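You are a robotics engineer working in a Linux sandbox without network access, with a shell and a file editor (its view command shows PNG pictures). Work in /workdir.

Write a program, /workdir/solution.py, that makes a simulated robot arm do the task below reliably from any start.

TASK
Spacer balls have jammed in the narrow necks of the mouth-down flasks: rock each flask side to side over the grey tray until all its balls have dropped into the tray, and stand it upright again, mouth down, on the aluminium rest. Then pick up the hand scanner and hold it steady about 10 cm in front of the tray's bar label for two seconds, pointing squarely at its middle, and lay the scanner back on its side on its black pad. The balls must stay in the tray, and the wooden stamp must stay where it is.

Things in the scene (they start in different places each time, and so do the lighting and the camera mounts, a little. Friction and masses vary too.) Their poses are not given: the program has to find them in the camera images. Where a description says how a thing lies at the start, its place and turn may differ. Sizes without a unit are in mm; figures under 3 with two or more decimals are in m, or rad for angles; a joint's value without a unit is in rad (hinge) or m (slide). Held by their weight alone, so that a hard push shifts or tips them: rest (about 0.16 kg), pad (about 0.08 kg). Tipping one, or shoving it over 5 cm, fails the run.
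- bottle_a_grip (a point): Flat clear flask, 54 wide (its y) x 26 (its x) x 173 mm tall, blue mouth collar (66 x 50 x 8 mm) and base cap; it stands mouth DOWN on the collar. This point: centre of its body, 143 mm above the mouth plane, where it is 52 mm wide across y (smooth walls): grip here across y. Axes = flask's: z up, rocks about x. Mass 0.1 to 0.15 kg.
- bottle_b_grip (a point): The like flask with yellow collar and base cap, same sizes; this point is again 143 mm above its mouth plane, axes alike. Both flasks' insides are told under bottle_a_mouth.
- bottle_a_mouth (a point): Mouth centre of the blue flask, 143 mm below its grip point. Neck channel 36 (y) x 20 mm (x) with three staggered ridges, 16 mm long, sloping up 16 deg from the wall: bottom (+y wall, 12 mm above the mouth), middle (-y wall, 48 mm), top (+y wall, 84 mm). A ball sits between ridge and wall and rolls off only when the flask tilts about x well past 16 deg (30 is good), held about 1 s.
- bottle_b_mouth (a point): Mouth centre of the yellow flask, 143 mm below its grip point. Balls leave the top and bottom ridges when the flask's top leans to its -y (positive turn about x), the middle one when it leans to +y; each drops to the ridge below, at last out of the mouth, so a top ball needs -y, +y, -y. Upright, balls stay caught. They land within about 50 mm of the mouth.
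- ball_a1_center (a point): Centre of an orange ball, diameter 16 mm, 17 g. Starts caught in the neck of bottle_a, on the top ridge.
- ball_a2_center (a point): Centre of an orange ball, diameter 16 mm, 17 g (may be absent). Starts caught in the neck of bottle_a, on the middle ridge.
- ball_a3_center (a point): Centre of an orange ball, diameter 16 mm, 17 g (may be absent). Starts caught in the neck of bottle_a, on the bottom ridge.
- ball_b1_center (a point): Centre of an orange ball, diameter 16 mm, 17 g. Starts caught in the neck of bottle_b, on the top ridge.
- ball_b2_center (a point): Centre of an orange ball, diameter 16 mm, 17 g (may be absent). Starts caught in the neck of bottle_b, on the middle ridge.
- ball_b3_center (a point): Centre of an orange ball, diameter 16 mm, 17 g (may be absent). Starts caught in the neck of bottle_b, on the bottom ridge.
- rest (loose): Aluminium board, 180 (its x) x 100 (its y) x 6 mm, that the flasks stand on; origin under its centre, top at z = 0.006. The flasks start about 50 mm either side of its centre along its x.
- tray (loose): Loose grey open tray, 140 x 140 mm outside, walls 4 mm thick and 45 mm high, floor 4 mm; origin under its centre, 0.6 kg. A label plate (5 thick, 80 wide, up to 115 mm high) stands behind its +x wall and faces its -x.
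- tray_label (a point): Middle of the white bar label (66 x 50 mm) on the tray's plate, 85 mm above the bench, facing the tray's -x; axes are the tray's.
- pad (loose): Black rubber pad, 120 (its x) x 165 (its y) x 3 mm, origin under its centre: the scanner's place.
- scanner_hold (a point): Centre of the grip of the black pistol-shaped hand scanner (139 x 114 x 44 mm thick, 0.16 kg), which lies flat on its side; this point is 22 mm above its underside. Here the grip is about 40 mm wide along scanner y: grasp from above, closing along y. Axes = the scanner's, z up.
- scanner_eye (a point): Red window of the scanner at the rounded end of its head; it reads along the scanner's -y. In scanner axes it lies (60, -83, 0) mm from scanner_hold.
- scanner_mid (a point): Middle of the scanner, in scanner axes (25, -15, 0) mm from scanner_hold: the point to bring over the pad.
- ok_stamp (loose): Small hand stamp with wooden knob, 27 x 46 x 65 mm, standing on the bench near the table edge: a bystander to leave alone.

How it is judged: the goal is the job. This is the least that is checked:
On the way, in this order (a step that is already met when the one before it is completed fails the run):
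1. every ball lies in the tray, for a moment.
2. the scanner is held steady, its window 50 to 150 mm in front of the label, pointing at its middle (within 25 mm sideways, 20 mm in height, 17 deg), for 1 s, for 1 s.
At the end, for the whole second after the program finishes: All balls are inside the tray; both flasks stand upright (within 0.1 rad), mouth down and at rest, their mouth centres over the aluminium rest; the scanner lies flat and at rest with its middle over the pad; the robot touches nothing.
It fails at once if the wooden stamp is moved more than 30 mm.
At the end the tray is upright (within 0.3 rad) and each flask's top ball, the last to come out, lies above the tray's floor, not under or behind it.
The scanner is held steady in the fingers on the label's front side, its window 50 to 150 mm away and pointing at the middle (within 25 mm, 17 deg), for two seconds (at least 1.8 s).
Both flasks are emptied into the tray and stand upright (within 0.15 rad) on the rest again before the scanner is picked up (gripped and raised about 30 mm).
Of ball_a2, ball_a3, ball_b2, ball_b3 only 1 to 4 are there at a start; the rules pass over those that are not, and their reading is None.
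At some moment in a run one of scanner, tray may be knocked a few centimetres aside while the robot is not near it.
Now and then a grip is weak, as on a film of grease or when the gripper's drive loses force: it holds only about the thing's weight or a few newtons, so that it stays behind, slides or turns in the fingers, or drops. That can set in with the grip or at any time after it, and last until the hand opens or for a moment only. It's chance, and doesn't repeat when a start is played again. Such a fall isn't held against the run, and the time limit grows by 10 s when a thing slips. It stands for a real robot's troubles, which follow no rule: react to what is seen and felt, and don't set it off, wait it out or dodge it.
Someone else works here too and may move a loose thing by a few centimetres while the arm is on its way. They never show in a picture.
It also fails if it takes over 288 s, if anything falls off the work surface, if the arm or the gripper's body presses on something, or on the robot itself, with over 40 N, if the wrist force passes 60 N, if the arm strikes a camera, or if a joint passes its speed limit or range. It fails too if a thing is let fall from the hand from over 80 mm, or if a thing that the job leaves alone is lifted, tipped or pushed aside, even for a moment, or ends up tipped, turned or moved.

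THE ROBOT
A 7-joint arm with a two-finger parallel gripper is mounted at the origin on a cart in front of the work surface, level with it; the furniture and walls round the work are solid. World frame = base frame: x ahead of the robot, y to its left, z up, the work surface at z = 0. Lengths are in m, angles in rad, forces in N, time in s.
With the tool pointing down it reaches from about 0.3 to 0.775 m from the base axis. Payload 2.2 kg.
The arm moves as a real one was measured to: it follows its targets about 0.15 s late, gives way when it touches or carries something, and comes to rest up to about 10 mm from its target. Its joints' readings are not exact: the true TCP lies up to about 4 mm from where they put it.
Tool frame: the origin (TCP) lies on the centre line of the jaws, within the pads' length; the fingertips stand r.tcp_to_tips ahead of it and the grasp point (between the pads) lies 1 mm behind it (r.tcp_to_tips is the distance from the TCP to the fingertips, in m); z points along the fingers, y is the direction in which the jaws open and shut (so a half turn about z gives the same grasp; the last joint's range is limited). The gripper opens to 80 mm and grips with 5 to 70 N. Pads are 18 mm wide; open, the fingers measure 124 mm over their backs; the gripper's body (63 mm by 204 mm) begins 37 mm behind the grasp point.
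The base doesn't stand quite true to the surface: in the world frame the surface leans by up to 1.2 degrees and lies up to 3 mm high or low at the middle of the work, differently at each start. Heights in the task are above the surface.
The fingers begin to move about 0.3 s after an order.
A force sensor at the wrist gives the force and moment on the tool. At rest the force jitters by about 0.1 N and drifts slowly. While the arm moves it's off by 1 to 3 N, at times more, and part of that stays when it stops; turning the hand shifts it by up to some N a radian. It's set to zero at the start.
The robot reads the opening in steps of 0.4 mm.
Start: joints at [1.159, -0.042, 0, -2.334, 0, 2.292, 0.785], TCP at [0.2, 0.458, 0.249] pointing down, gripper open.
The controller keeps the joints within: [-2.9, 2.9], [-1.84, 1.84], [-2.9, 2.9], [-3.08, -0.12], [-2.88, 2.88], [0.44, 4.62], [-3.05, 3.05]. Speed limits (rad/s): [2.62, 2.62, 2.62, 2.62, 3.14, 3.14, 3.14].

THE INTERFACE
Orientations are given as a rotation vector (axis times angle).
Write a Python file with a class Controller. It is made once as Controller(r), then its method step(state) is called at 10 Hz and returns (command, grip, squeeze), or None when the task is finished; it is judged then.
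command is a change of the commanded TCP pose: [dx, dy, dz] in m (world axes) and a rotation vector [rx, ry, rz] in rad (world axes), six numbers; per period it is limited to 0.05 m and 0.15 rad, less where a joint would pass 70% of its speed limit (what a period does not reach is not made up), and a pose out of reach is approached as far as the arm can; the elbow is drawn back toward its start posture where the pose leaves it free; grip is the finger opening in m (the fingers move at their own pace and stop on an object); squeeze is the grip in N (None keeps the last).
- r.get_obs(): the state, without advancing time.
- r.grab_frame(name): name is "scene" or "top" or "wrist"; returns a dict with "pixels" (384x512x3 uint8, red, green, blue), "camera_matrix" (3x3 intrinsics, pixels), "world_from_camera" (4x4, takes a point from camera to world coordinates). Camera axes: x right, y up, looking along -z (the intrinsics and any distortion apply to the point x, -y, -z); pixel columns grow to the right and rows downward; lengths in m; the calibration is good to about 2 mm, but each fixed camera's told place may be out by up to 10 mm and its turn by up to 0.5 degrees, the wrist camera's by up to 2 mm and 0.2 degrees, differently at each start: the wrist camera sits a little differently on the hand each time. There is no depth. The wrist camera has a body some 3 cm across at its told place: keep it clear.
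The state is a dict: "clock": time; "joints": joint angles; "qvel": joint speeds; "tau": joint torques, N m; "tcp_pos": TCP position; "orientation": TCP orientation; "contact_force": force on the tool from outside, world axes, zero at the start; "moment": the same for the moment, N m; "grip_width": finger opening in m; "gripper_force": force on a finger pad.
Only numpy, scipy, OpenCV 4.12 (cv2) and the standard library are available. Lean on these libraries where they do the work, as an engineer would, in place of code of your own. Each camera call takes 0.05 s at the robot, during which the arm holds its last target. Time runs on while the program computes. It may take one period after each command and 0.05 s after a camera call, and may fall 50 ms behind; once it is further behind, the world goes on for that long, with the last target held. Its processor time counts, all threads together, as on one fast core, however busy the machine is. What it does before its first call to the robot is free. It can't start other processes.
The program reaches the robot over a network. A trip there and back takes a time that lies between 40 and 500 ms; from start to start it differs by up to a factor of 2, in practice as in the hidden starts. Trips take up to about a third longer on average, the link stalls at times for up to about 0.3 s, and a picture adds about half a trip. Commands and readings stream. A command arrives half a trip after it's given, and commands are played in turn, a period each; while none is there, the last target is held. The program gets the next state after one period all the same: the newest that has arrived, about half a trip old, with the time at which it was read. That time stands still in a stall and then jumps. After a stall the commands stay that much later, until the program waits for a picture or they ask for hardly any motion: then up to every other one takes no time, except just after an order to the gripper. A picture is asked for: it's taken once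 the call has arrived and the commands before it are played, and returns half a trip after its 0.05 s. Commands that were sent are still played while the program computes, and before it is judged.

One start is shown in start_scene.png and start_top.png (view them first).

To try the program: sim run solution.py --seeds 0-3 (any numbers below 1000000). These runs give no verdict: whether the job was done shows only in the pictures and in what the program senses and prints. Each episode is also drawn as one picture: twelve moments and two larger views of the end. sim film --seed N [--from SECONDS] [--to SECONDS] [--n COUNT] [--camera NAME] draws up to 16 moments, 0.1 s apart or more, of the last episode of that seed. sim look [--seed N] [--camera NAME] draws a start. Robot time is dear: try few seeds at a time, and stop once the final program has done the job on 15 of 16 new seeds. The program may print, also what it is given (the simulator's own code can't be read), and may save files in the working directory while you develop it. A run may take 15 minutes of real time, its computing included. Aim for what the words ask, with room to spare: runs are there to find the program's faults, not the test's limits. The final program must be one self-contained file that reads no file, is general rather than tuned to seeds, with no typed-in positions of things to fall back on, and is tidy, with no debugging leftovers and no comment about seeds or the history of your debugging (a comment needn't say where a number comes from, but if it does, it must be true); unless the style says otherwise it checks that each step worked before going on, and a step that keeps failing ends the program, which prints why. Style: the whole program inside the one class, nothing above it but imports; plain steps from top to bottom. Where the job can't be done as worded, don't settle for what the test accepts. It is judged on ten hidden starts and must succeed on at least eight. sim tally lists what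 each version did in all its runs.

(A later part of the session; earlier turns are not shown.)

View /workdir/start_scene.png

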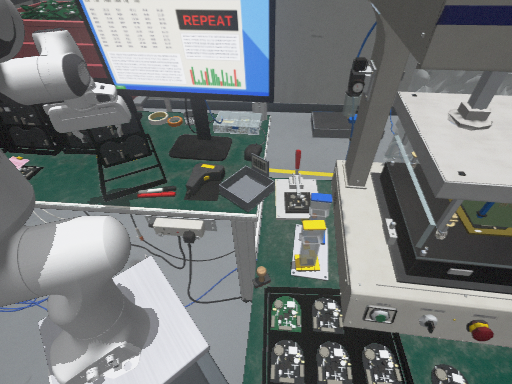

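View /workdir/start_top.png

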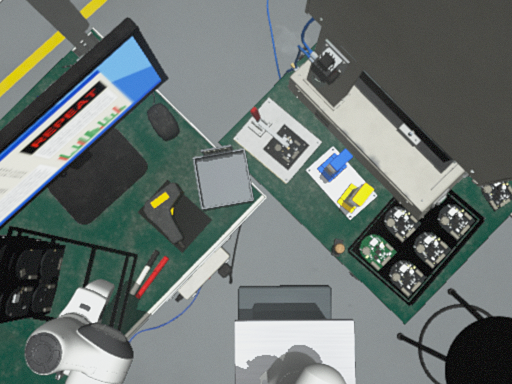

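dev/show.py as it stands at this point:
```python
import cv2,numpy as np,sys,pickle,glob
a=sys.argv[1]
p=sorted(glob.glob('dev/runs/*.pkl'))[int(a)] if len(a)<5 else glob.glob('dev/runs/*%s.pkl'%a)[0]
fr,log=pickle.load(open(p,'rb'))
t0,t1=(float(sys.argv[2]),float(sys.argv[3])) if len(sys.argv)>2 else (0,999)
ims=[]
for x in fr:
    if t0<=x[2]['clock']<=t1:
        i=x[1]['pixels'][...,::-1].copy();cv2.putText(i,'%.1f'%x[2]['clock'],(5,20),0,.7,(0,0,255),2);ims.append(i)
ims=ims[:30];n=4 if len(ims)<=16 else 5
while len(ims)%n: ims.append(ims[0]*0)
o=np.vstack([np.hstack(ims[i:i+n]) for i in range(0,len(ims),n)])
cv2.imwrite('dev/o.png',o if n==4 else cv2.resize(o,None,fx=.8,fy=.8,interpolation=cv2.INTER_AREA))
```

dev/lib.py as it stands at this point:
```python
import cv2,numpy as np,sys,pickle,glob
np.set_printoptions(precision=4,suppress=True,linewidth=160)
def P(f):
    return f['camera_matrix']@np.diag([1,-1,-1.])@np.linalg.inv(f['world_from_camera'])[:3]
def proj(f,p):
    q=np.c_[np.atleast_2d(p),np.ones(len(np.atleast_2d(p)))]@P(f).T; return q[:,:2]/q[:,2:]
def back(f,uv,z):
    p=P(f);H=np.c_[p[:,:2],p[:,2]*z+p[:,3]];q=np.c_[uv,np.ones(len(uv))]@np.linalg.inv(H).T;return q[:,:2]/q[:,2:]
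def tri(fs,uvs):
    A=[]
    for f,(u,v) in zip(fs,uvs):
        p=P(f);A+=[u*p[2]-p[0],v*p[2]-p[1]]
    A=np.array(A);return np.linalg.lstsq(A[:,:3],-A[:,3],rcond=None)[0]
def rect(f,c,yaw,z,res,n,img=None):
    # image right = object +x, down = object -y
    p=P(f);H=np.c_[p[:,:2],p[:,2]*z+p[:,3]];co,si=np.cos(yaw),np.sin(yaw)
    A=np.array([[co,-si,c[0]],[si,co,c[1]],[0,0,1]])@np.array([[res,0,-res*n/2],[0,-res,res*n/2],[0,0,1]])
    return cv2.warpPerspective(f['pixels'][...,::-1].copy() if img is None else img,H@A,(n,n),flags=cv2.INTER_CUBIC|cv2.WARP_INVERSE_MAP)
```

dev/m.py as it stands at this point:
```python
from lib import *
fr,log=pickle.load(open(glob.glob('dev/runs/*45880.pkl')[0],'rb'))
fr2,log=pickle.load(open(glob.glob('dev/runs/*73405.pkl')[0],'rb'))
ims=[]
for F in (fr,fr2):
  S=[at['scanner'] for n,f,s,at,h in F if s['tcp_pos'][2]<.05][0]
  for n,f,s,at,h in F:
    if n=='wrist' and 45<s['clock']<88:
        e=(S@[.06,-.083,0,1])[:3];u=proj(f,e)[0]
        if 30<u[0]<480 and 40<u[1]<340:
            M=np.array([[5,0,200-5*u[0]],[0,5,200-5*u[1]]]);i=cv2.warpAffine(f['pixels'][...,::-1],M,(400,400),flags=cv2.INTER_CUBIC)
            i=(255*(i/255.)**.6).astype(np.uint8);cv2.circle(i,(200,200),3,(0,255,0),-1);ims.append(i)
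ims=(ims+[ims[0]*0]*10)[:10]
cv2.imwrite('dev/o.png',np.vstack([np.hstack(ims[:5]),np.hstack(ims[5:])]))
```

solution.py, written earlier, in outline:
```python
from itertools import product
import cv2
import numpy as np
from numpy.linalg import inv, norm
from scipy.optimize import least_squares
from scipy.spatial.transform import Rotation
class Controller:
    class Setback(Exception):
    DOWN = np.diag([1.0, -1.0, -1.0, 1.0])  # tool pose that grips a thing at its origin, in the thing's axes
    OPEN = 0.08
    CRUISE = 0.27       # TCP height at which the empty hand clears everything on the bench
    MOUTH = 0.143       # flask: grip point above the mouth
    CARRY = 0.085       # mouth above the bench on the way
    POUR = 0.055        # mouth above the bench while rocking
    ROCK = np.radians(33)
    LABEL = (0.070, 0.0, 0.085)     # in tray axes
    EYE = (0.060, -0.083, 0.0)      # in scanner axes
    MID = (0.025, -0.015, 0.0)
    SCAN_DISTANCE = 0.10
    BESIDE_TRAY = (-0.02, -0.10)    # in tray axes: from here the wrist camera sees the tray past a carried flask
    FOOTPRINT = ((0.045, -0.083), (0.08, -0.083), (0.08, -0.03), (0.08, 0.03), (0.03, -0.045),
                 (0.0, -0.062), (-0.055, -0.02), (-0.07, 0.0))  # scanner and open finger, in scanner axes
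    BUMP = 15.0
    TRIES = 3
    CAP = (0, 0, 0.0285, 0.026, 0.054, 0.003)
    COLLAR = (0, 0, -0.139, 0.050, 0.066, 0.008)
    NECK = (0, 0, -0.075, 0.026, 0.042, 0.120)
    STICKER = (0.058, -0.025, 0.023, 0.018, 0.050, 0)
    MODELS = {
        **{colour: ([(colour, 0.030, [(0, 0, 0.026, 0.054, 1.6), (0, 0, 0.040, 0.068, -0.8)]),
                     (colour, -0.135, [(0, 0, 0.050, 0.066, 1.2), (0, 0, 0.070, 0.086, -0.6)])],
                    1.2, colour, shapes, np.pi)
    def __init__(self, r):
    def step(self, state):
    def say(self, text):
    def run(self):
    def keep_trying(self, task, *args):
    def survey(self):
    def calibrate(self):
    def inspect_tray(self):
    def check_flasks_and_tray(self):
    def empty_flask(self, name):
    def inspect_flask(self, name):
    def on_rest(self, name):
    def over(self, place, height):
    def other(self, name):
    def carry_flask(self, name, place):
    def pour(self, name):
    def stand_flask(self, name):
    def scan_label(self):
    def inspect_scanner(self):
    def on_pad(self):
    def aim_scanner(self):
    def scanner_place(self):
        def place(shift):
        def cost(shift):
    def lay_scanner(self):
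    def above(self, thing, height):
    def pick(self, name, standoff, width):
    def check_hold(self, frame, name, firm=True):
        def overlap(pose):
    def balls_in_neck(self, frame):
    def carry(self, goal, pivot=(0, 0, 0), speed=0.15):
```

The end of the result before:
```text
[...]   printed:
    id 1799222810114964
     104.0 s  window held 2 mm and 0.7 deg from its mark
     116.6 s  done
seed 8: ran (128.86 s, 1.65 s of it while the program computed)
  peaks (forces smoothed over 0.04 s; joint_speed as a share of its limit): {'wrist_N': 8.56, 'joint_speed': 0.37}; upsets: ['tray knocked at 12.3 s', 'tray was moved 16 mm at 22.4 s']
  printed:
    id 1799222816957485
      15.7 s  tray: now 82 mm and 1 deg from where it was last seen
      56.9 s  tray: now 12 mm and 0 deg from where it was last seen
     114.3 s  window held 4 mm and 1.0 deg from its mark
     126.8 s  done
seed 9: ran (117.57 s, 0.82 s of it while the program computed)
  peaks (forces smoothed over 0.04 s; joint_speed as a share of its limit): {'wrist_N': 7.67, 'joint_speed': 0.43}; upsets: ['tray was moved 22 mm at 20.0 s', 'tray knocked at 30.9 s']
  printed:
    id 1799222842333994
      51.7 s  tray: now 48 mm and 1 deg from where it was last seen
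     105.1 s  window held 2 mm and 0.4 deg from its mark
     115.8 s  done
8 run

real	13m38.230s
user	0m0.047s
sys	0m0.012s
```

```bash
cd /workdir; for i in 812667 957485 333994; do grep -E "tray|orange" dev/runs/*$i.txt | head -14; echo; done; awk '$1>84' dev/runs/*683926.txt; python3 dev/show.py 683926 86 150; ls pics
```

View /workdir/dev/o.png

```text
   0.0 see tray t [554.2 212.2   0. ] [ 0.  -0.  25.1] 0.66 0.58
   4.0 see tray w [545.9 205.5   0.7] [ 0.  -0.2 25.5] 0.88 0.93
   6.4 see tray t [554.  212.    0.7] [ 0.  -0.  25.2] 0.65 0.58
  15.2 see tray t [545.8 205.4   0.7] [ 0.  -0.  25.2] 0.65 0.58
  17.9 see tray w [545.7 205.2   0. ] [ 0.  -0.2 25.6] 0.71 0.78
  19.8 see tray w [548.5 206.3   1.6] [ 0.   0.  25.5] 0.67 0.62
  22.8 see orange 829 21
  26.4 see orange 552 21
  30.4 see orange 0 5
  33.3 see orange 0 4
  52.8 see tray t [536.  230.6   1.6] [ 0.  -0.  32.4] 0.60 0.54
  52.8 tray: now 27 mm and 7 deg from where it was last seen
  57.0 see tray w [ 5.359e+02  2.308e+02 -5.000e-01] [ 0.1 -0.2 32.4] 0.79 0.81
  58.9 see tray w [5.386e+02 2.323e+02 3.000e-01] [ 0.  -0.2 32.3] 0.74 0.63

   0.0 see tray t [544.9 184.7  -0. ] [ 0.   0.  36.1] 0.72 0.53
   4.4 see tray w [5.468e+02 1.875e+02 3.000e-01] [-0.1 -0.1 36.3] 0.83 0.88
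   6.7 see tray t [5.448e+02 1.847e+02 3.000e-01] [ 0.   0.  36.1] 0.74 0.53
  15.7 see tray t [5.533e+02 2.692e+02 3.000e-01] [ 0.   0.  37.8] 0.61 0.53
  15.7 tray: now 82 mm and 1 deg from where it was last seen
  18.8 see tray w [552.5 269.   -1.6] [ 0.1  0.1 38. ] 0.77 0.77
  20.8 see tray w [556.5 272.2  -1.7] [ 0.  -0.2 38.1] 0.68 0.78
  23.8 see orange 1346 29
  27.6 see orange 982 26
  31.5 see orange 0 5
  34.6 see orange 0 3
  56.9 see tray t [562.6 282.6  -1.7] [ 0.   0.  37.8] 0.64 0.53
  56.9 tray: now 12 mm and 0 deg from where it was last seen
  61.3 see tray w [561.4 282.1  -2. ] [ 0.1  0.1 38. ] 0.75 0.77

   0.0 see tray t [546.2 211.7  -0. ] [ 0.   0.  13.6] 0.64 0.53
   3.8 see tray w [538.8 205.7   1.2] [ 0.   0.3 14. ] 0.87 0.91
   6.1 see tray t [546.1 211.6   1.2] [ 0.   0.  13.6] 0.66 0.53
  14.5 see tray t [538.6 205.5   1.2] [ 0.   0.  13.6] 0.66 0.53
  17.0 see tray w [536.7 204.7  -2. ] [-0.1  0.1 14.1] 0.67 0.84
  18.7 see tray w [543.  206.4  -0.9] [-0.   0.1 14.1] 0.79 0.66
  21.6 see orange 837 22
  25.4 see orange 591 21
  29.1 see orange 0 6
  32.0 see orange 0 5
  51.7 see tray t [496.4 217.   -0.9] [-0.   0.  15.3] 0.60 0.51
  51.7 tray: now 48 mm and 1 deg from where it was last seen
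  56.0 see tray w [494.3 215.5   0. ] [-0.1  0.3 15.7] 0.77 0.82
  57.6 see tray w [ 4.947e+02  2.162e+02 -2.000e-01] [ 0.1  0.2 16. ] 0.69 0.72

  86.6 see tray w [558.3 211.9  10.8] [-0.   0.1 17.1] 0.88 0.72
  86.6 see rest t [ 540.  -159.9   -1.6] [ 0.   0.  41.9] 0.80 0.76
  86.6 see blue t [ 576.7 -122.2  147. ] [ 0.   0.1 45.4] 1.70 0.81
  86.6 see yellow t [ 506.4 -193.   149.7] [-0.   0.3 44.2] 1.69 0.85
  86.6 see scanner t [406.5 446.7  25. ] [-0.  -0.  16.1] 1.18 1.00
  86.6 scanner: now 80 mm and 29 deg from where it was last seen
  89.4 see scanner w [408.6 450.4  32.7] [-0.   0.  14.3] 0.88 1.00
  89.4 see pad t [428.2 334.8   0. ] [-0.   0.1 37.2] 0.38 0.61
  91.2 see scanner w [408.7 450.4  31.1] [-0.1 -0.  14.4] 1.14 1.00
  91.2 err [ -1.3   5.3  -0.2  18.3   4.1 -17.9]
  93.2 err [ 1.1  2.3 -3.   5.9  8.7  2.7]
  94.4 err [-0.   0.5 -0.3  2.3  4.1 14.5]
  95.3 trimmed [ 0.  -0.2 -0.3 -1.1  0.9  2. ]
  97.8 hold scanner [-1.3  2.4 -0.3] [-0.9  5.1 -2. ] 1.00 0.98 w 0.0457 f 39.9
  99.4 hold scanner [-1.3  2.4 -0.2] [-1.   3.6 -2.2] 1.00 0.98 w 0.0457 f 39.1
  99.4 see tray t [553.7 210.4  10.8] [-0.   0.  17.2] 0.61 0.54
 103.4 err [-7.7 -7.9 10.2 -4.2 -9.8  1.4]
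 104.5 err [ 0.5  0.9 -1.8  1.1 -1.1 -0.8]
 105.5 trimmed [ 1.4  0.5 -1.   1.8 -3.  -0.3]
 105.5 hold scanner [ 9.4  0.5 -0.8] [-0.   4.4  0.3] 1.00 0.98 w 0.0423 f 40.1
 105.5 setback: the scanner has slipped 9 mm and 4 deg
 108.6 hold scanner [ 9.3  0.5 -0.7] [-0.1  4.5  0.2] 1.00 0.99 w 0.0423 f 40.1
 110.3 err [  7.3   5.5  -5.4   3.4 -18.6 -10.1]
 111.2 trimmed [ 1.3  0.1 -0.8 -3.6 -6.  -2.5]
 112.7 touch 0.0054
 116.8 see scanner w [402.5 336.   31. ] [ 0.   0.  35.4] 1.12 1.00
 116.8 see pad t [430.2 338.5   0. ] [-0.   0.1 36.7] 0.40 0.54
 118.6 see scanner w [402.8 335.7  29.1] [ 0.1  0.  35.3] 1.15 1.00
 118.6 err [-2.  -1.6  0.1 -2.9  0.1  8.9]
 120.8 err [ 2.   1.5 -2.8 -1.   1.3  6.5]
 121.7 trimmed [ 0.3  0.  -0.6 -0.4  1.7  4.6]
 124.2 hold scanner [ 0.3  0.7 -0.2] [-0.   1.1 -0.6] 1.00 0.98 w 0.0454 f 38.9
 125.7 hold scanner [ 0.2  0.7 -0.1] [-0.   1.2 -0.6] 1.00 0.98 w 0.0454 f 38.9
 125.7 see tray t [553.6 210.5  10.8] [-0.  0. 17.] 0.61 0.53
 129.1 err [-4.9 -4.3  7.5 -6.1 -9.1 -5.8]
 130.0 err [-0.4 -2.   0.6 -5.7 -2.3 -6.1]
 130.9 trimmed [-0.4  1.1  1.  -4.  -3.1 -0.4]
 130.9 hold scanner [ 0.3  0.7 -0.2] [ 0.3  1.  -0.4] 1.00 0.99 w 0.0454 f 38.9
 133.8 hold scanner [ 0.3  0.7 -0.2] [ 0.3  1.  -0.4] 1.00 0.99 w 0.0454 f 38.9
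 133.8 window held 2 mm and 0.5 deg from its mark
 133.8 see pad t [429.7 336.2   0. ] [ 0.  0. 37.] 0.43 0.96
 136.8 see tray t [553.7 210.5  10.8] [-0.   0.  17.1] 0.61 0.54
 137.7 hold scanner [ 0.3  0.7 -0.1] [-0.   1.1 -0.6] 1.00 0.98 w 0.0454 f 38.9
 139.4 err [ 5.6  5.8 -5.7 19.6 -5.7 -6.4]
 140.3 trimmed [ 0.7  1.  -0.7  7.   2.8 -5.3]
 141.7 touch 0.0046
 145.2 see scanner w [402.3 335.7  30.9] [ 0.   0.  35.2] 1.10 1.00
 145.2 see pad t [430.2 338.5   0. ] [-0.   0.1 36.7] 0.40 0.55
 145.2 done
film_28_0.png
film_30_0.png
film_30_1.png
film_34_0.png
film_34_1.png
film_34_2.png
film_34_3.png
film_3_0.png
film_42_2.png
film_42_3.png
film_42_4.png
film_42_5.png
film_42_6.png
film_42_7.png
film_42_8.png
film_42_9.png
look_1.png
look_2.png
look_3.png
look_4.png
look_5.png
look_6.png
```

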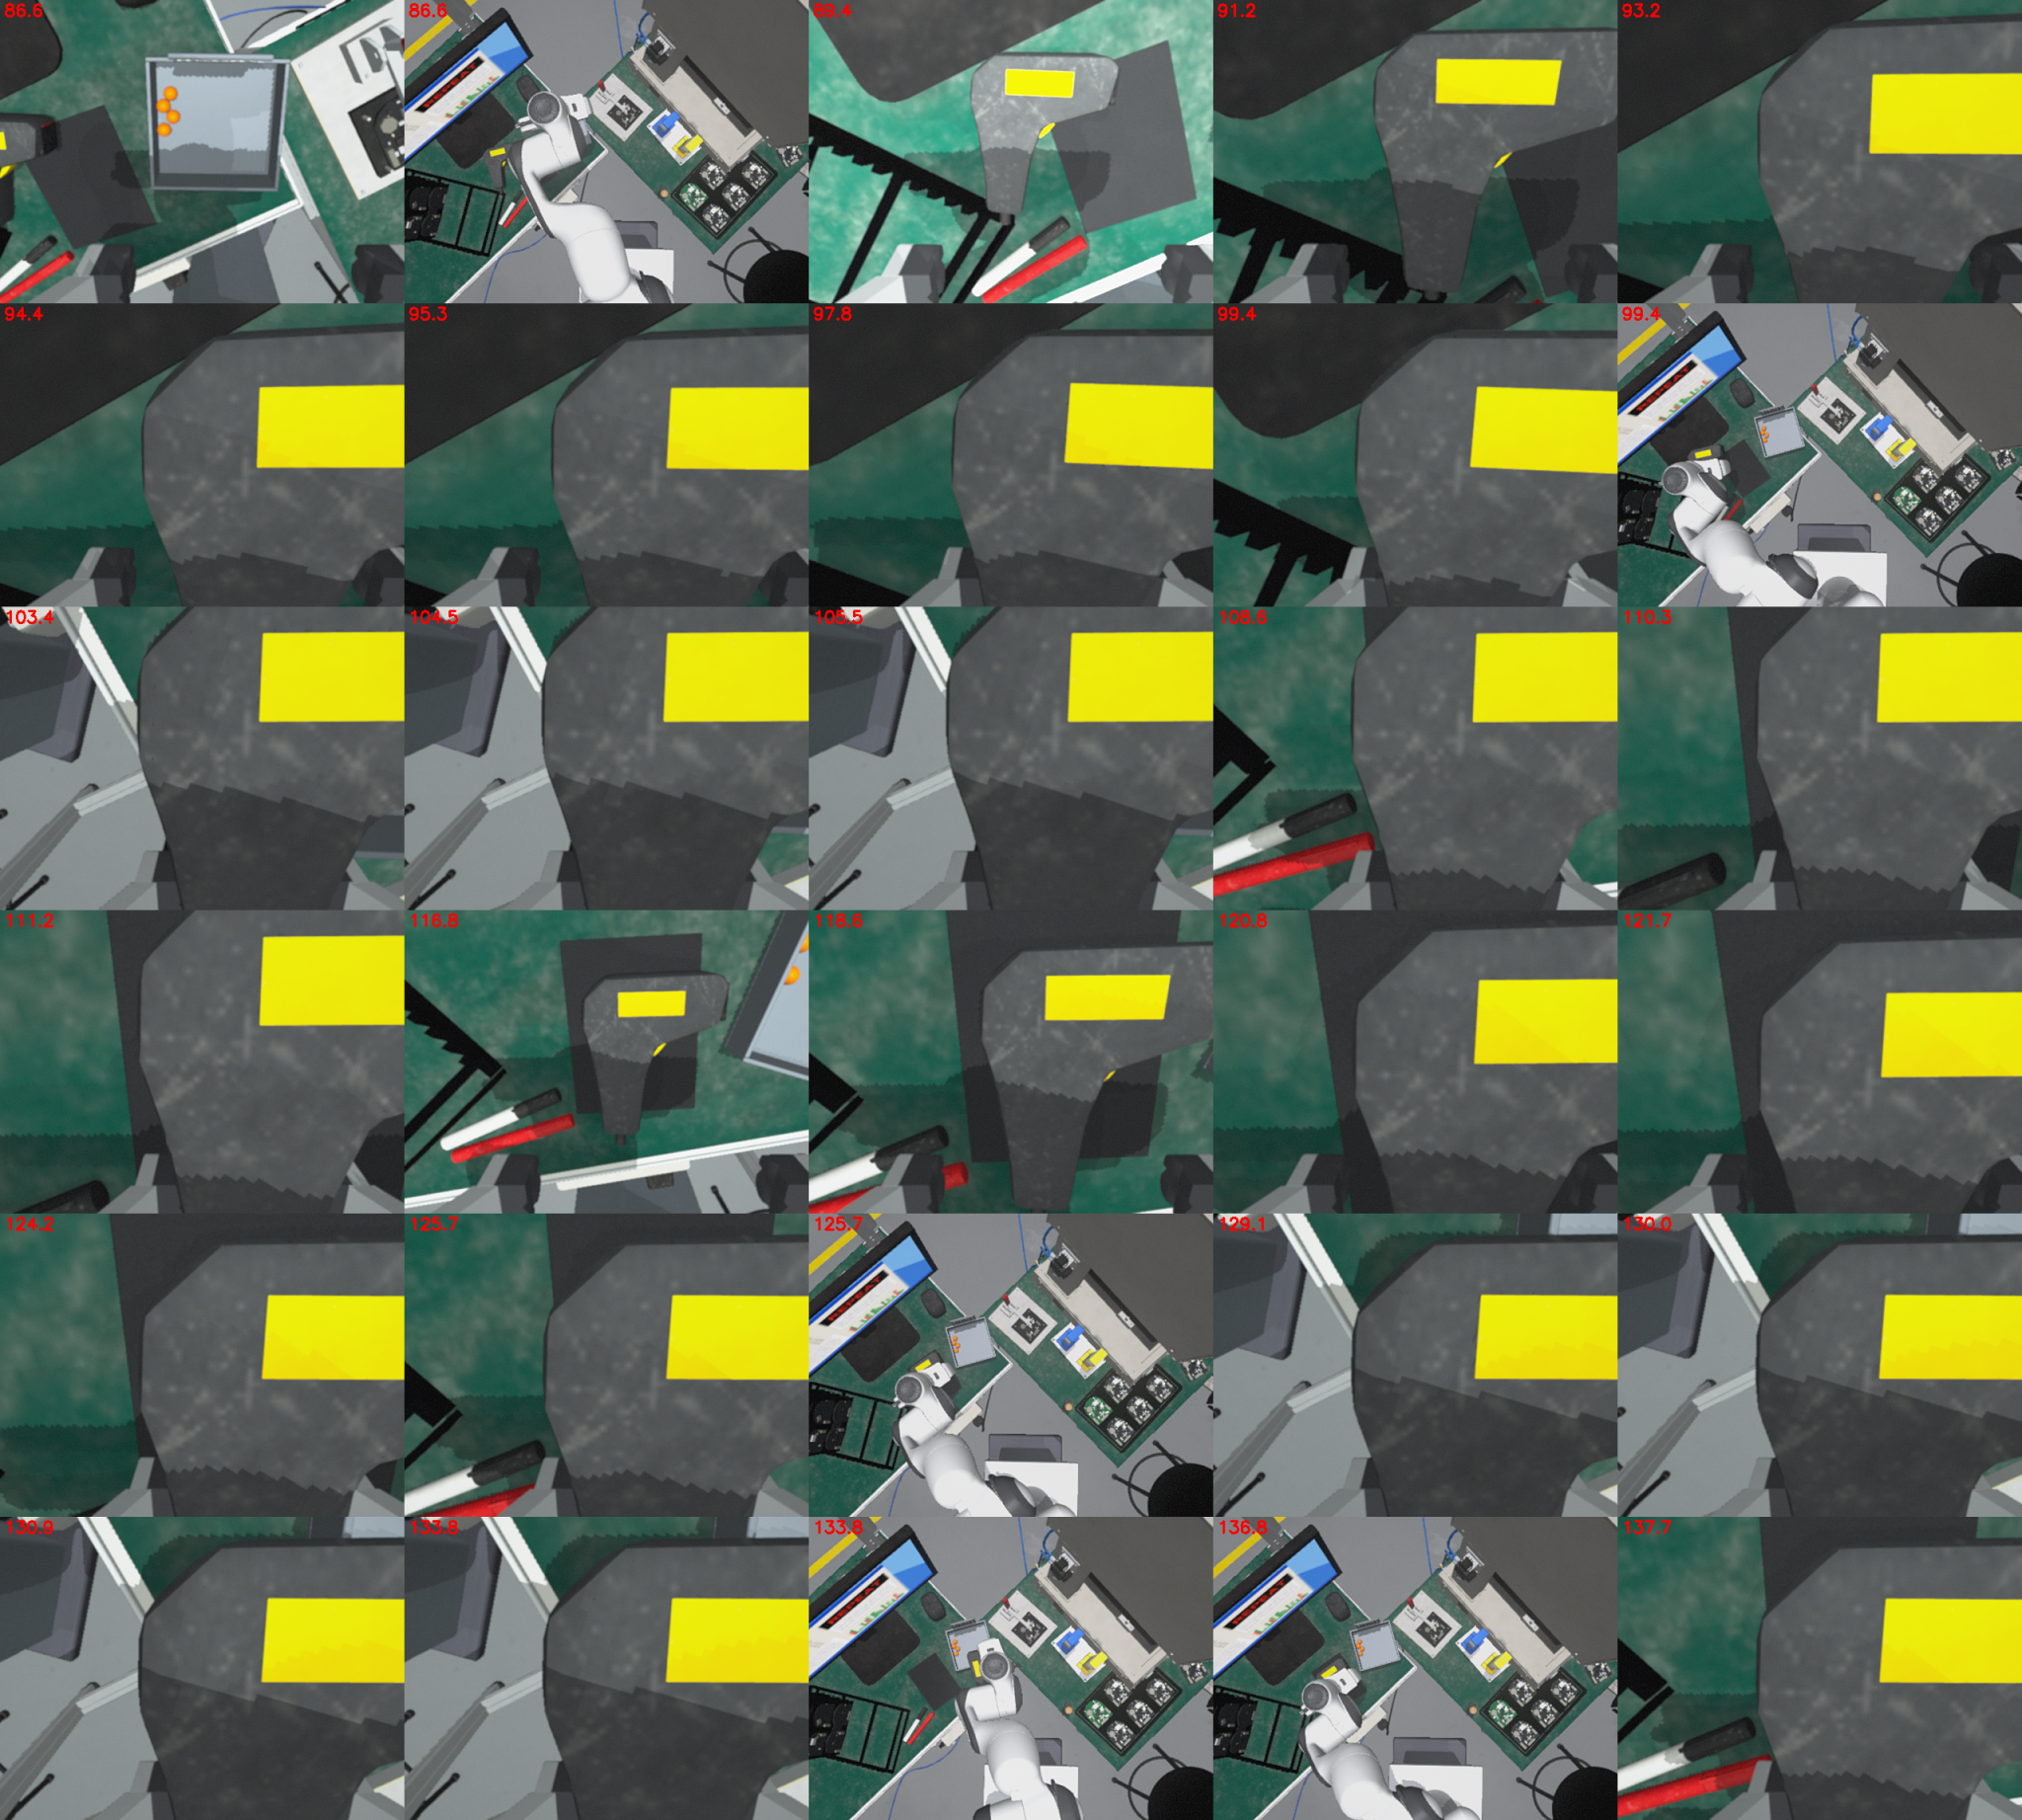

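```bash
cd /workdir; for f in dev/runs/*.txt; do echo $f; grep -E "see (tray|blue|yellow|scanner) w" $f | sed 's/\[/ /;s/\]/ /' | awk '{printf "%s:%.0f ", substr($3,1,1), $7}'; echo; grep touch $f | awk '{printf "%s ",$3}'; echo; done; cat > dev/m.py <<'E'
from lib import *
sys.path.insert(0,'.')
from solution import Controller as C
c=C(None)
fr,log=pickle.load(open(glob.glob('dev/runs/*683926.pkl')[0],'rb'))
for s,t in log[::2]:
    if 95<s['clock']<104: print(s['clock'],s['tcp_pos'],s['contact_force'].round(1),s['moment'].round(2),round(s['grip_width'],4),round(s['gripper_force'],1))
n,f,s,at,h=[x for x in fr if abs(x[2]['clock']-86.6)<.2][0]
c.at=at;c.state=s;T=c.find_near(f,'tray')
im=cv2.resize(f['pixels'][...,::-1],None,fx=4,fy=4,interpolation=cv2.INTER_CUBIC)
for u in c.project(f,T,c.outline(f,T,np.array(c.MODELS['tray'][3]))[0]): cv2.circle(im,tuple(((u+.5)*4).astype(int)),2,(0,0,255),-1)
cv2.imwrite('dev/o.png',im[200:1100,600:1600])
E
python3 dev/m.py
```

View /workdir/dev/o.png

```text
dev/runs/1799222499812667.txt
t:1 b:144 b:143 t:0 t:2 b:141 y:142 y:142 t:-0 t:0 y:142 t:4 s:30 s:28 s:29 
-0.0016 -0.0003 0.0021 
dev/runs/1799222499921167.txt
t:-3 t:1 b:145 b:145 t:-1 t:-1 b:146 y:143 y:142 t:-3 t:-2 y:143 t:0 s:25 s:24 s:23 
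-0.0010 -0.0009 -0.0016 
dev/runs/1799222499939746.txt
t:2 b:140 b:142 t:1 t:2 b:141 y:141 y:140 t:1 t:1 y:141 t:2 s:27 s:27 s:28 
0.0020 -0.0007 0.0016 
dev/runs/1799222499997175.txt
t:2 y:147 y:147 t:1 t:1 y:146 b:150 b:149 t:1 t:1 b:150 t:1 s:28 s:25 s:29 
0.0014 0.0034 0.0003 
dev/runs/1799222782683926.txt
t:5 b:147 b:148 t:4 t:4 b:147 y:149 y:149 t:4 t:5 y:150 t:11 s:33 s:31 s:31 s:29 s:31 
0.0018 0.0016 0.0054 0.0046 
dev/runs/1799222810114964.txt
t:5 b:144 b:145 t:2 t:4 b:144 y:144 y:143 t:2 t:5 y:144 t:5 s:28 s:28 s:29 
0.0016 0.0006 0.0041 
dev/runs/1799222816957485.txt
t:0 b:146 b:146 t:-2 t:-2 b:146 y:148 y:148 t:-2 t:0 y:148 t:-1 s:27 s:25 s:27 
0.0017 0.0028 -0.0009 
dev/runs/1799222842333994.txt
t:1 y:146 y:147 t:-2 t:-1 y:146 b:148 b:148 t:0 t:-0 b:148 t:0 s:25 s:23 s:24 
0.0016 0.0042 -0.0017 
95.1083 [0.4086 0.4503 0.0316] [ 0.8 -0.7  0.2] [ 0.   -0.04  0.02] 0.0801 0.0
95.275 [0.4087 0.4505 0.0316] [ 0.9 -0.5  0.1] [ 0.   -0.04  0.03] 0.0801 0.0
95.8083 [0.4087 0.4506 0.0314] [ 0.6 -0.6 -0. ] [-0.   -0.03  0.03] 0.0801 0.0
96.0167 [0.4086 0.4507 0.0314] [ 0.7 -0.8  0.1] [-0.01 -0.04  0.03] 0.0801 0.0
96.2083 [0.4084 0.4508 0.0314] [ 0.9 -0.5 -0.1] [-0.   -0.04  0.03] 0.0699 0.0
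96.3833 [0.4084 0.4508 0.0314] [ 0.8 -0.5  0.2] [-0.06 -0.08  0.03] 0.0525 0.3
96.6167 [0.4084 0.4507 0.0312] [-0.3 -1.5  2.1] [-0.24  0.15 -0.  ] 0.0457 39.2
96.8167 [0.4084 0.4507 0.0312] [-0.3 -2.   2.4] [-0.29  0.19  0.  ] 0.0457 39.2
97.0167 [0.4084 0.4508 0.0312] [-0.8 -2.3  2.3] [-0.38  0.26 -0.02] 0.0457 39.2
97.2167 [0.4085 0.4511 0.0314] [-2.  -3.6  0.2] [-0.62  0.49 -0.07] 0.0461 39.5
97.4167 [0.4092 0.4516 0.0333] [-3.8 -5.6 -1.6] [-1.18  1.03 -0.2 ] 0.0457 40.0
97.5917 [0.4094 0.4522 0.0372] [-4.2 -5.4 -2.6] [-1.09  1.12 -0.16] 0.0457 40.0
97.8167 [0.4092 0.4531 0.0409] [-3.4 -4.4 -1.9] [-0.93  1.04 -0.13] 0.0457 39.9
98.5167 [0.4092 0.453  0.0409] [-3.4 -4.2 -1.8] [-0.89  1.01 -0.12] 0.0457 39.8
98.7 [0.4095 0.4532 0.0419] [-3.7 -5.3 -2.8] [-0.99  1.14 -0.12] 0.0457 39.9
98.925 [0.4159 0.4589 0.0627] [ 1.6  1.2 -1.7] [ 0.02 -0.    0.03] 0.0457 39.1
99.1083 [0.4168 0.4599 0.0843] [ 1.  -1.4 -1. ] [-0.04  0.08  0.04] 0.0457 39.1
99.325 [0.4143 0.457  0.098 ] [ 1.  -0.9 -1.5] [-0.07  0.12  0.04] 0.0457 39.1
100.1167 [0.413  0.4549 0.0983] [ 1.  -0.4 -1.3] [-0.07  0.12  0.03] 0.0457 39.1
100.2917 [0.413  0.4549 0.0983] [ 0.6 -0.5 -1.5] [-0.06  0.13  0.03] 0.0457 39.1
100.525 [0.414  0.4525 0.0972] [ 1.6 -0.  -1.4] [-0.03  0.14  0.03] 0.0457 39.1
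100.65 [0.4152 0.4483 0.096 ] [ 1.4 -0.2 -0.9] [-0.01  0.15  0.03] 0.0457 39.1
100.925 [0.4227 0.4259 0.0947] [ 1.5 -2.3 -1.4] [-0.17  0.08  0.03] 0.0457 39.1
101.125 [0.4221 0.4217 0.0961] [-0.   0.4 -0.4] [0.03 0.17 0.01] 0.0457 39.1
101.3083 [0.4245 0.4081 0.094 ] [-0.   0.3 -2.8] [0.01 0.18 0.03] 0.0423 40.1
101.5 [0.4337 0.3781 0.0921] [-0.2 -1.  -0.6] [-0.09  0.1   0.02] 0.0423 40.1
101.7083 [0.4392 0.3463 0.0917] [ 1.   1.9 -1.2] [-0.08  0.12  0.02] 0.0423 40.1
101.925 [0.4454 0.31   0.0908] [-0.7  0.4 -2.4] [-0.12  0.08  0.01] 0.0423 40.1
102.125 [0.4516 0.2757 0.0901] [ 0.2  0.3 -0.5] [-0.15  0.05  0.01] 0.0423 40.1
102.3167 [0.4574 0.244  0.0892] [-1.7 -0.   0. ] [-0.16  0.02  0.01] 0.0423 40.1
102.525 [0.4637 0.2116 0.0882] [-0.6 -0.  -2.6] [-0.19  0.01  0.01] 0.0423 40.1
102.7167 [0.4689 0.1853 0.0872] [-0.2  0.6 -0.6] [-0.2  -0.01  0.01] 0.0423 40.1
102.875 [0.4722 0.1668 0.0865] [-1.6 -0.1 -1.7] [-0.2  -0.02  0.02] 0.0423 40.1
103.125 [0.4755 0.1456 0.0862] [-1.4  0.1 -0.4] [-0.21 -0.04  0.01] 0.0423 40.1
103.3083 [0.4768 0.1364 0.086 ] [-1.   0.4 -0.4] [-0.22 -0.05  0.01] 0.0423 40.1
  86.6 s  see tray w [558.3 211.9  10.8] [-0.   0.1 17.1] 0.88 0.72
```

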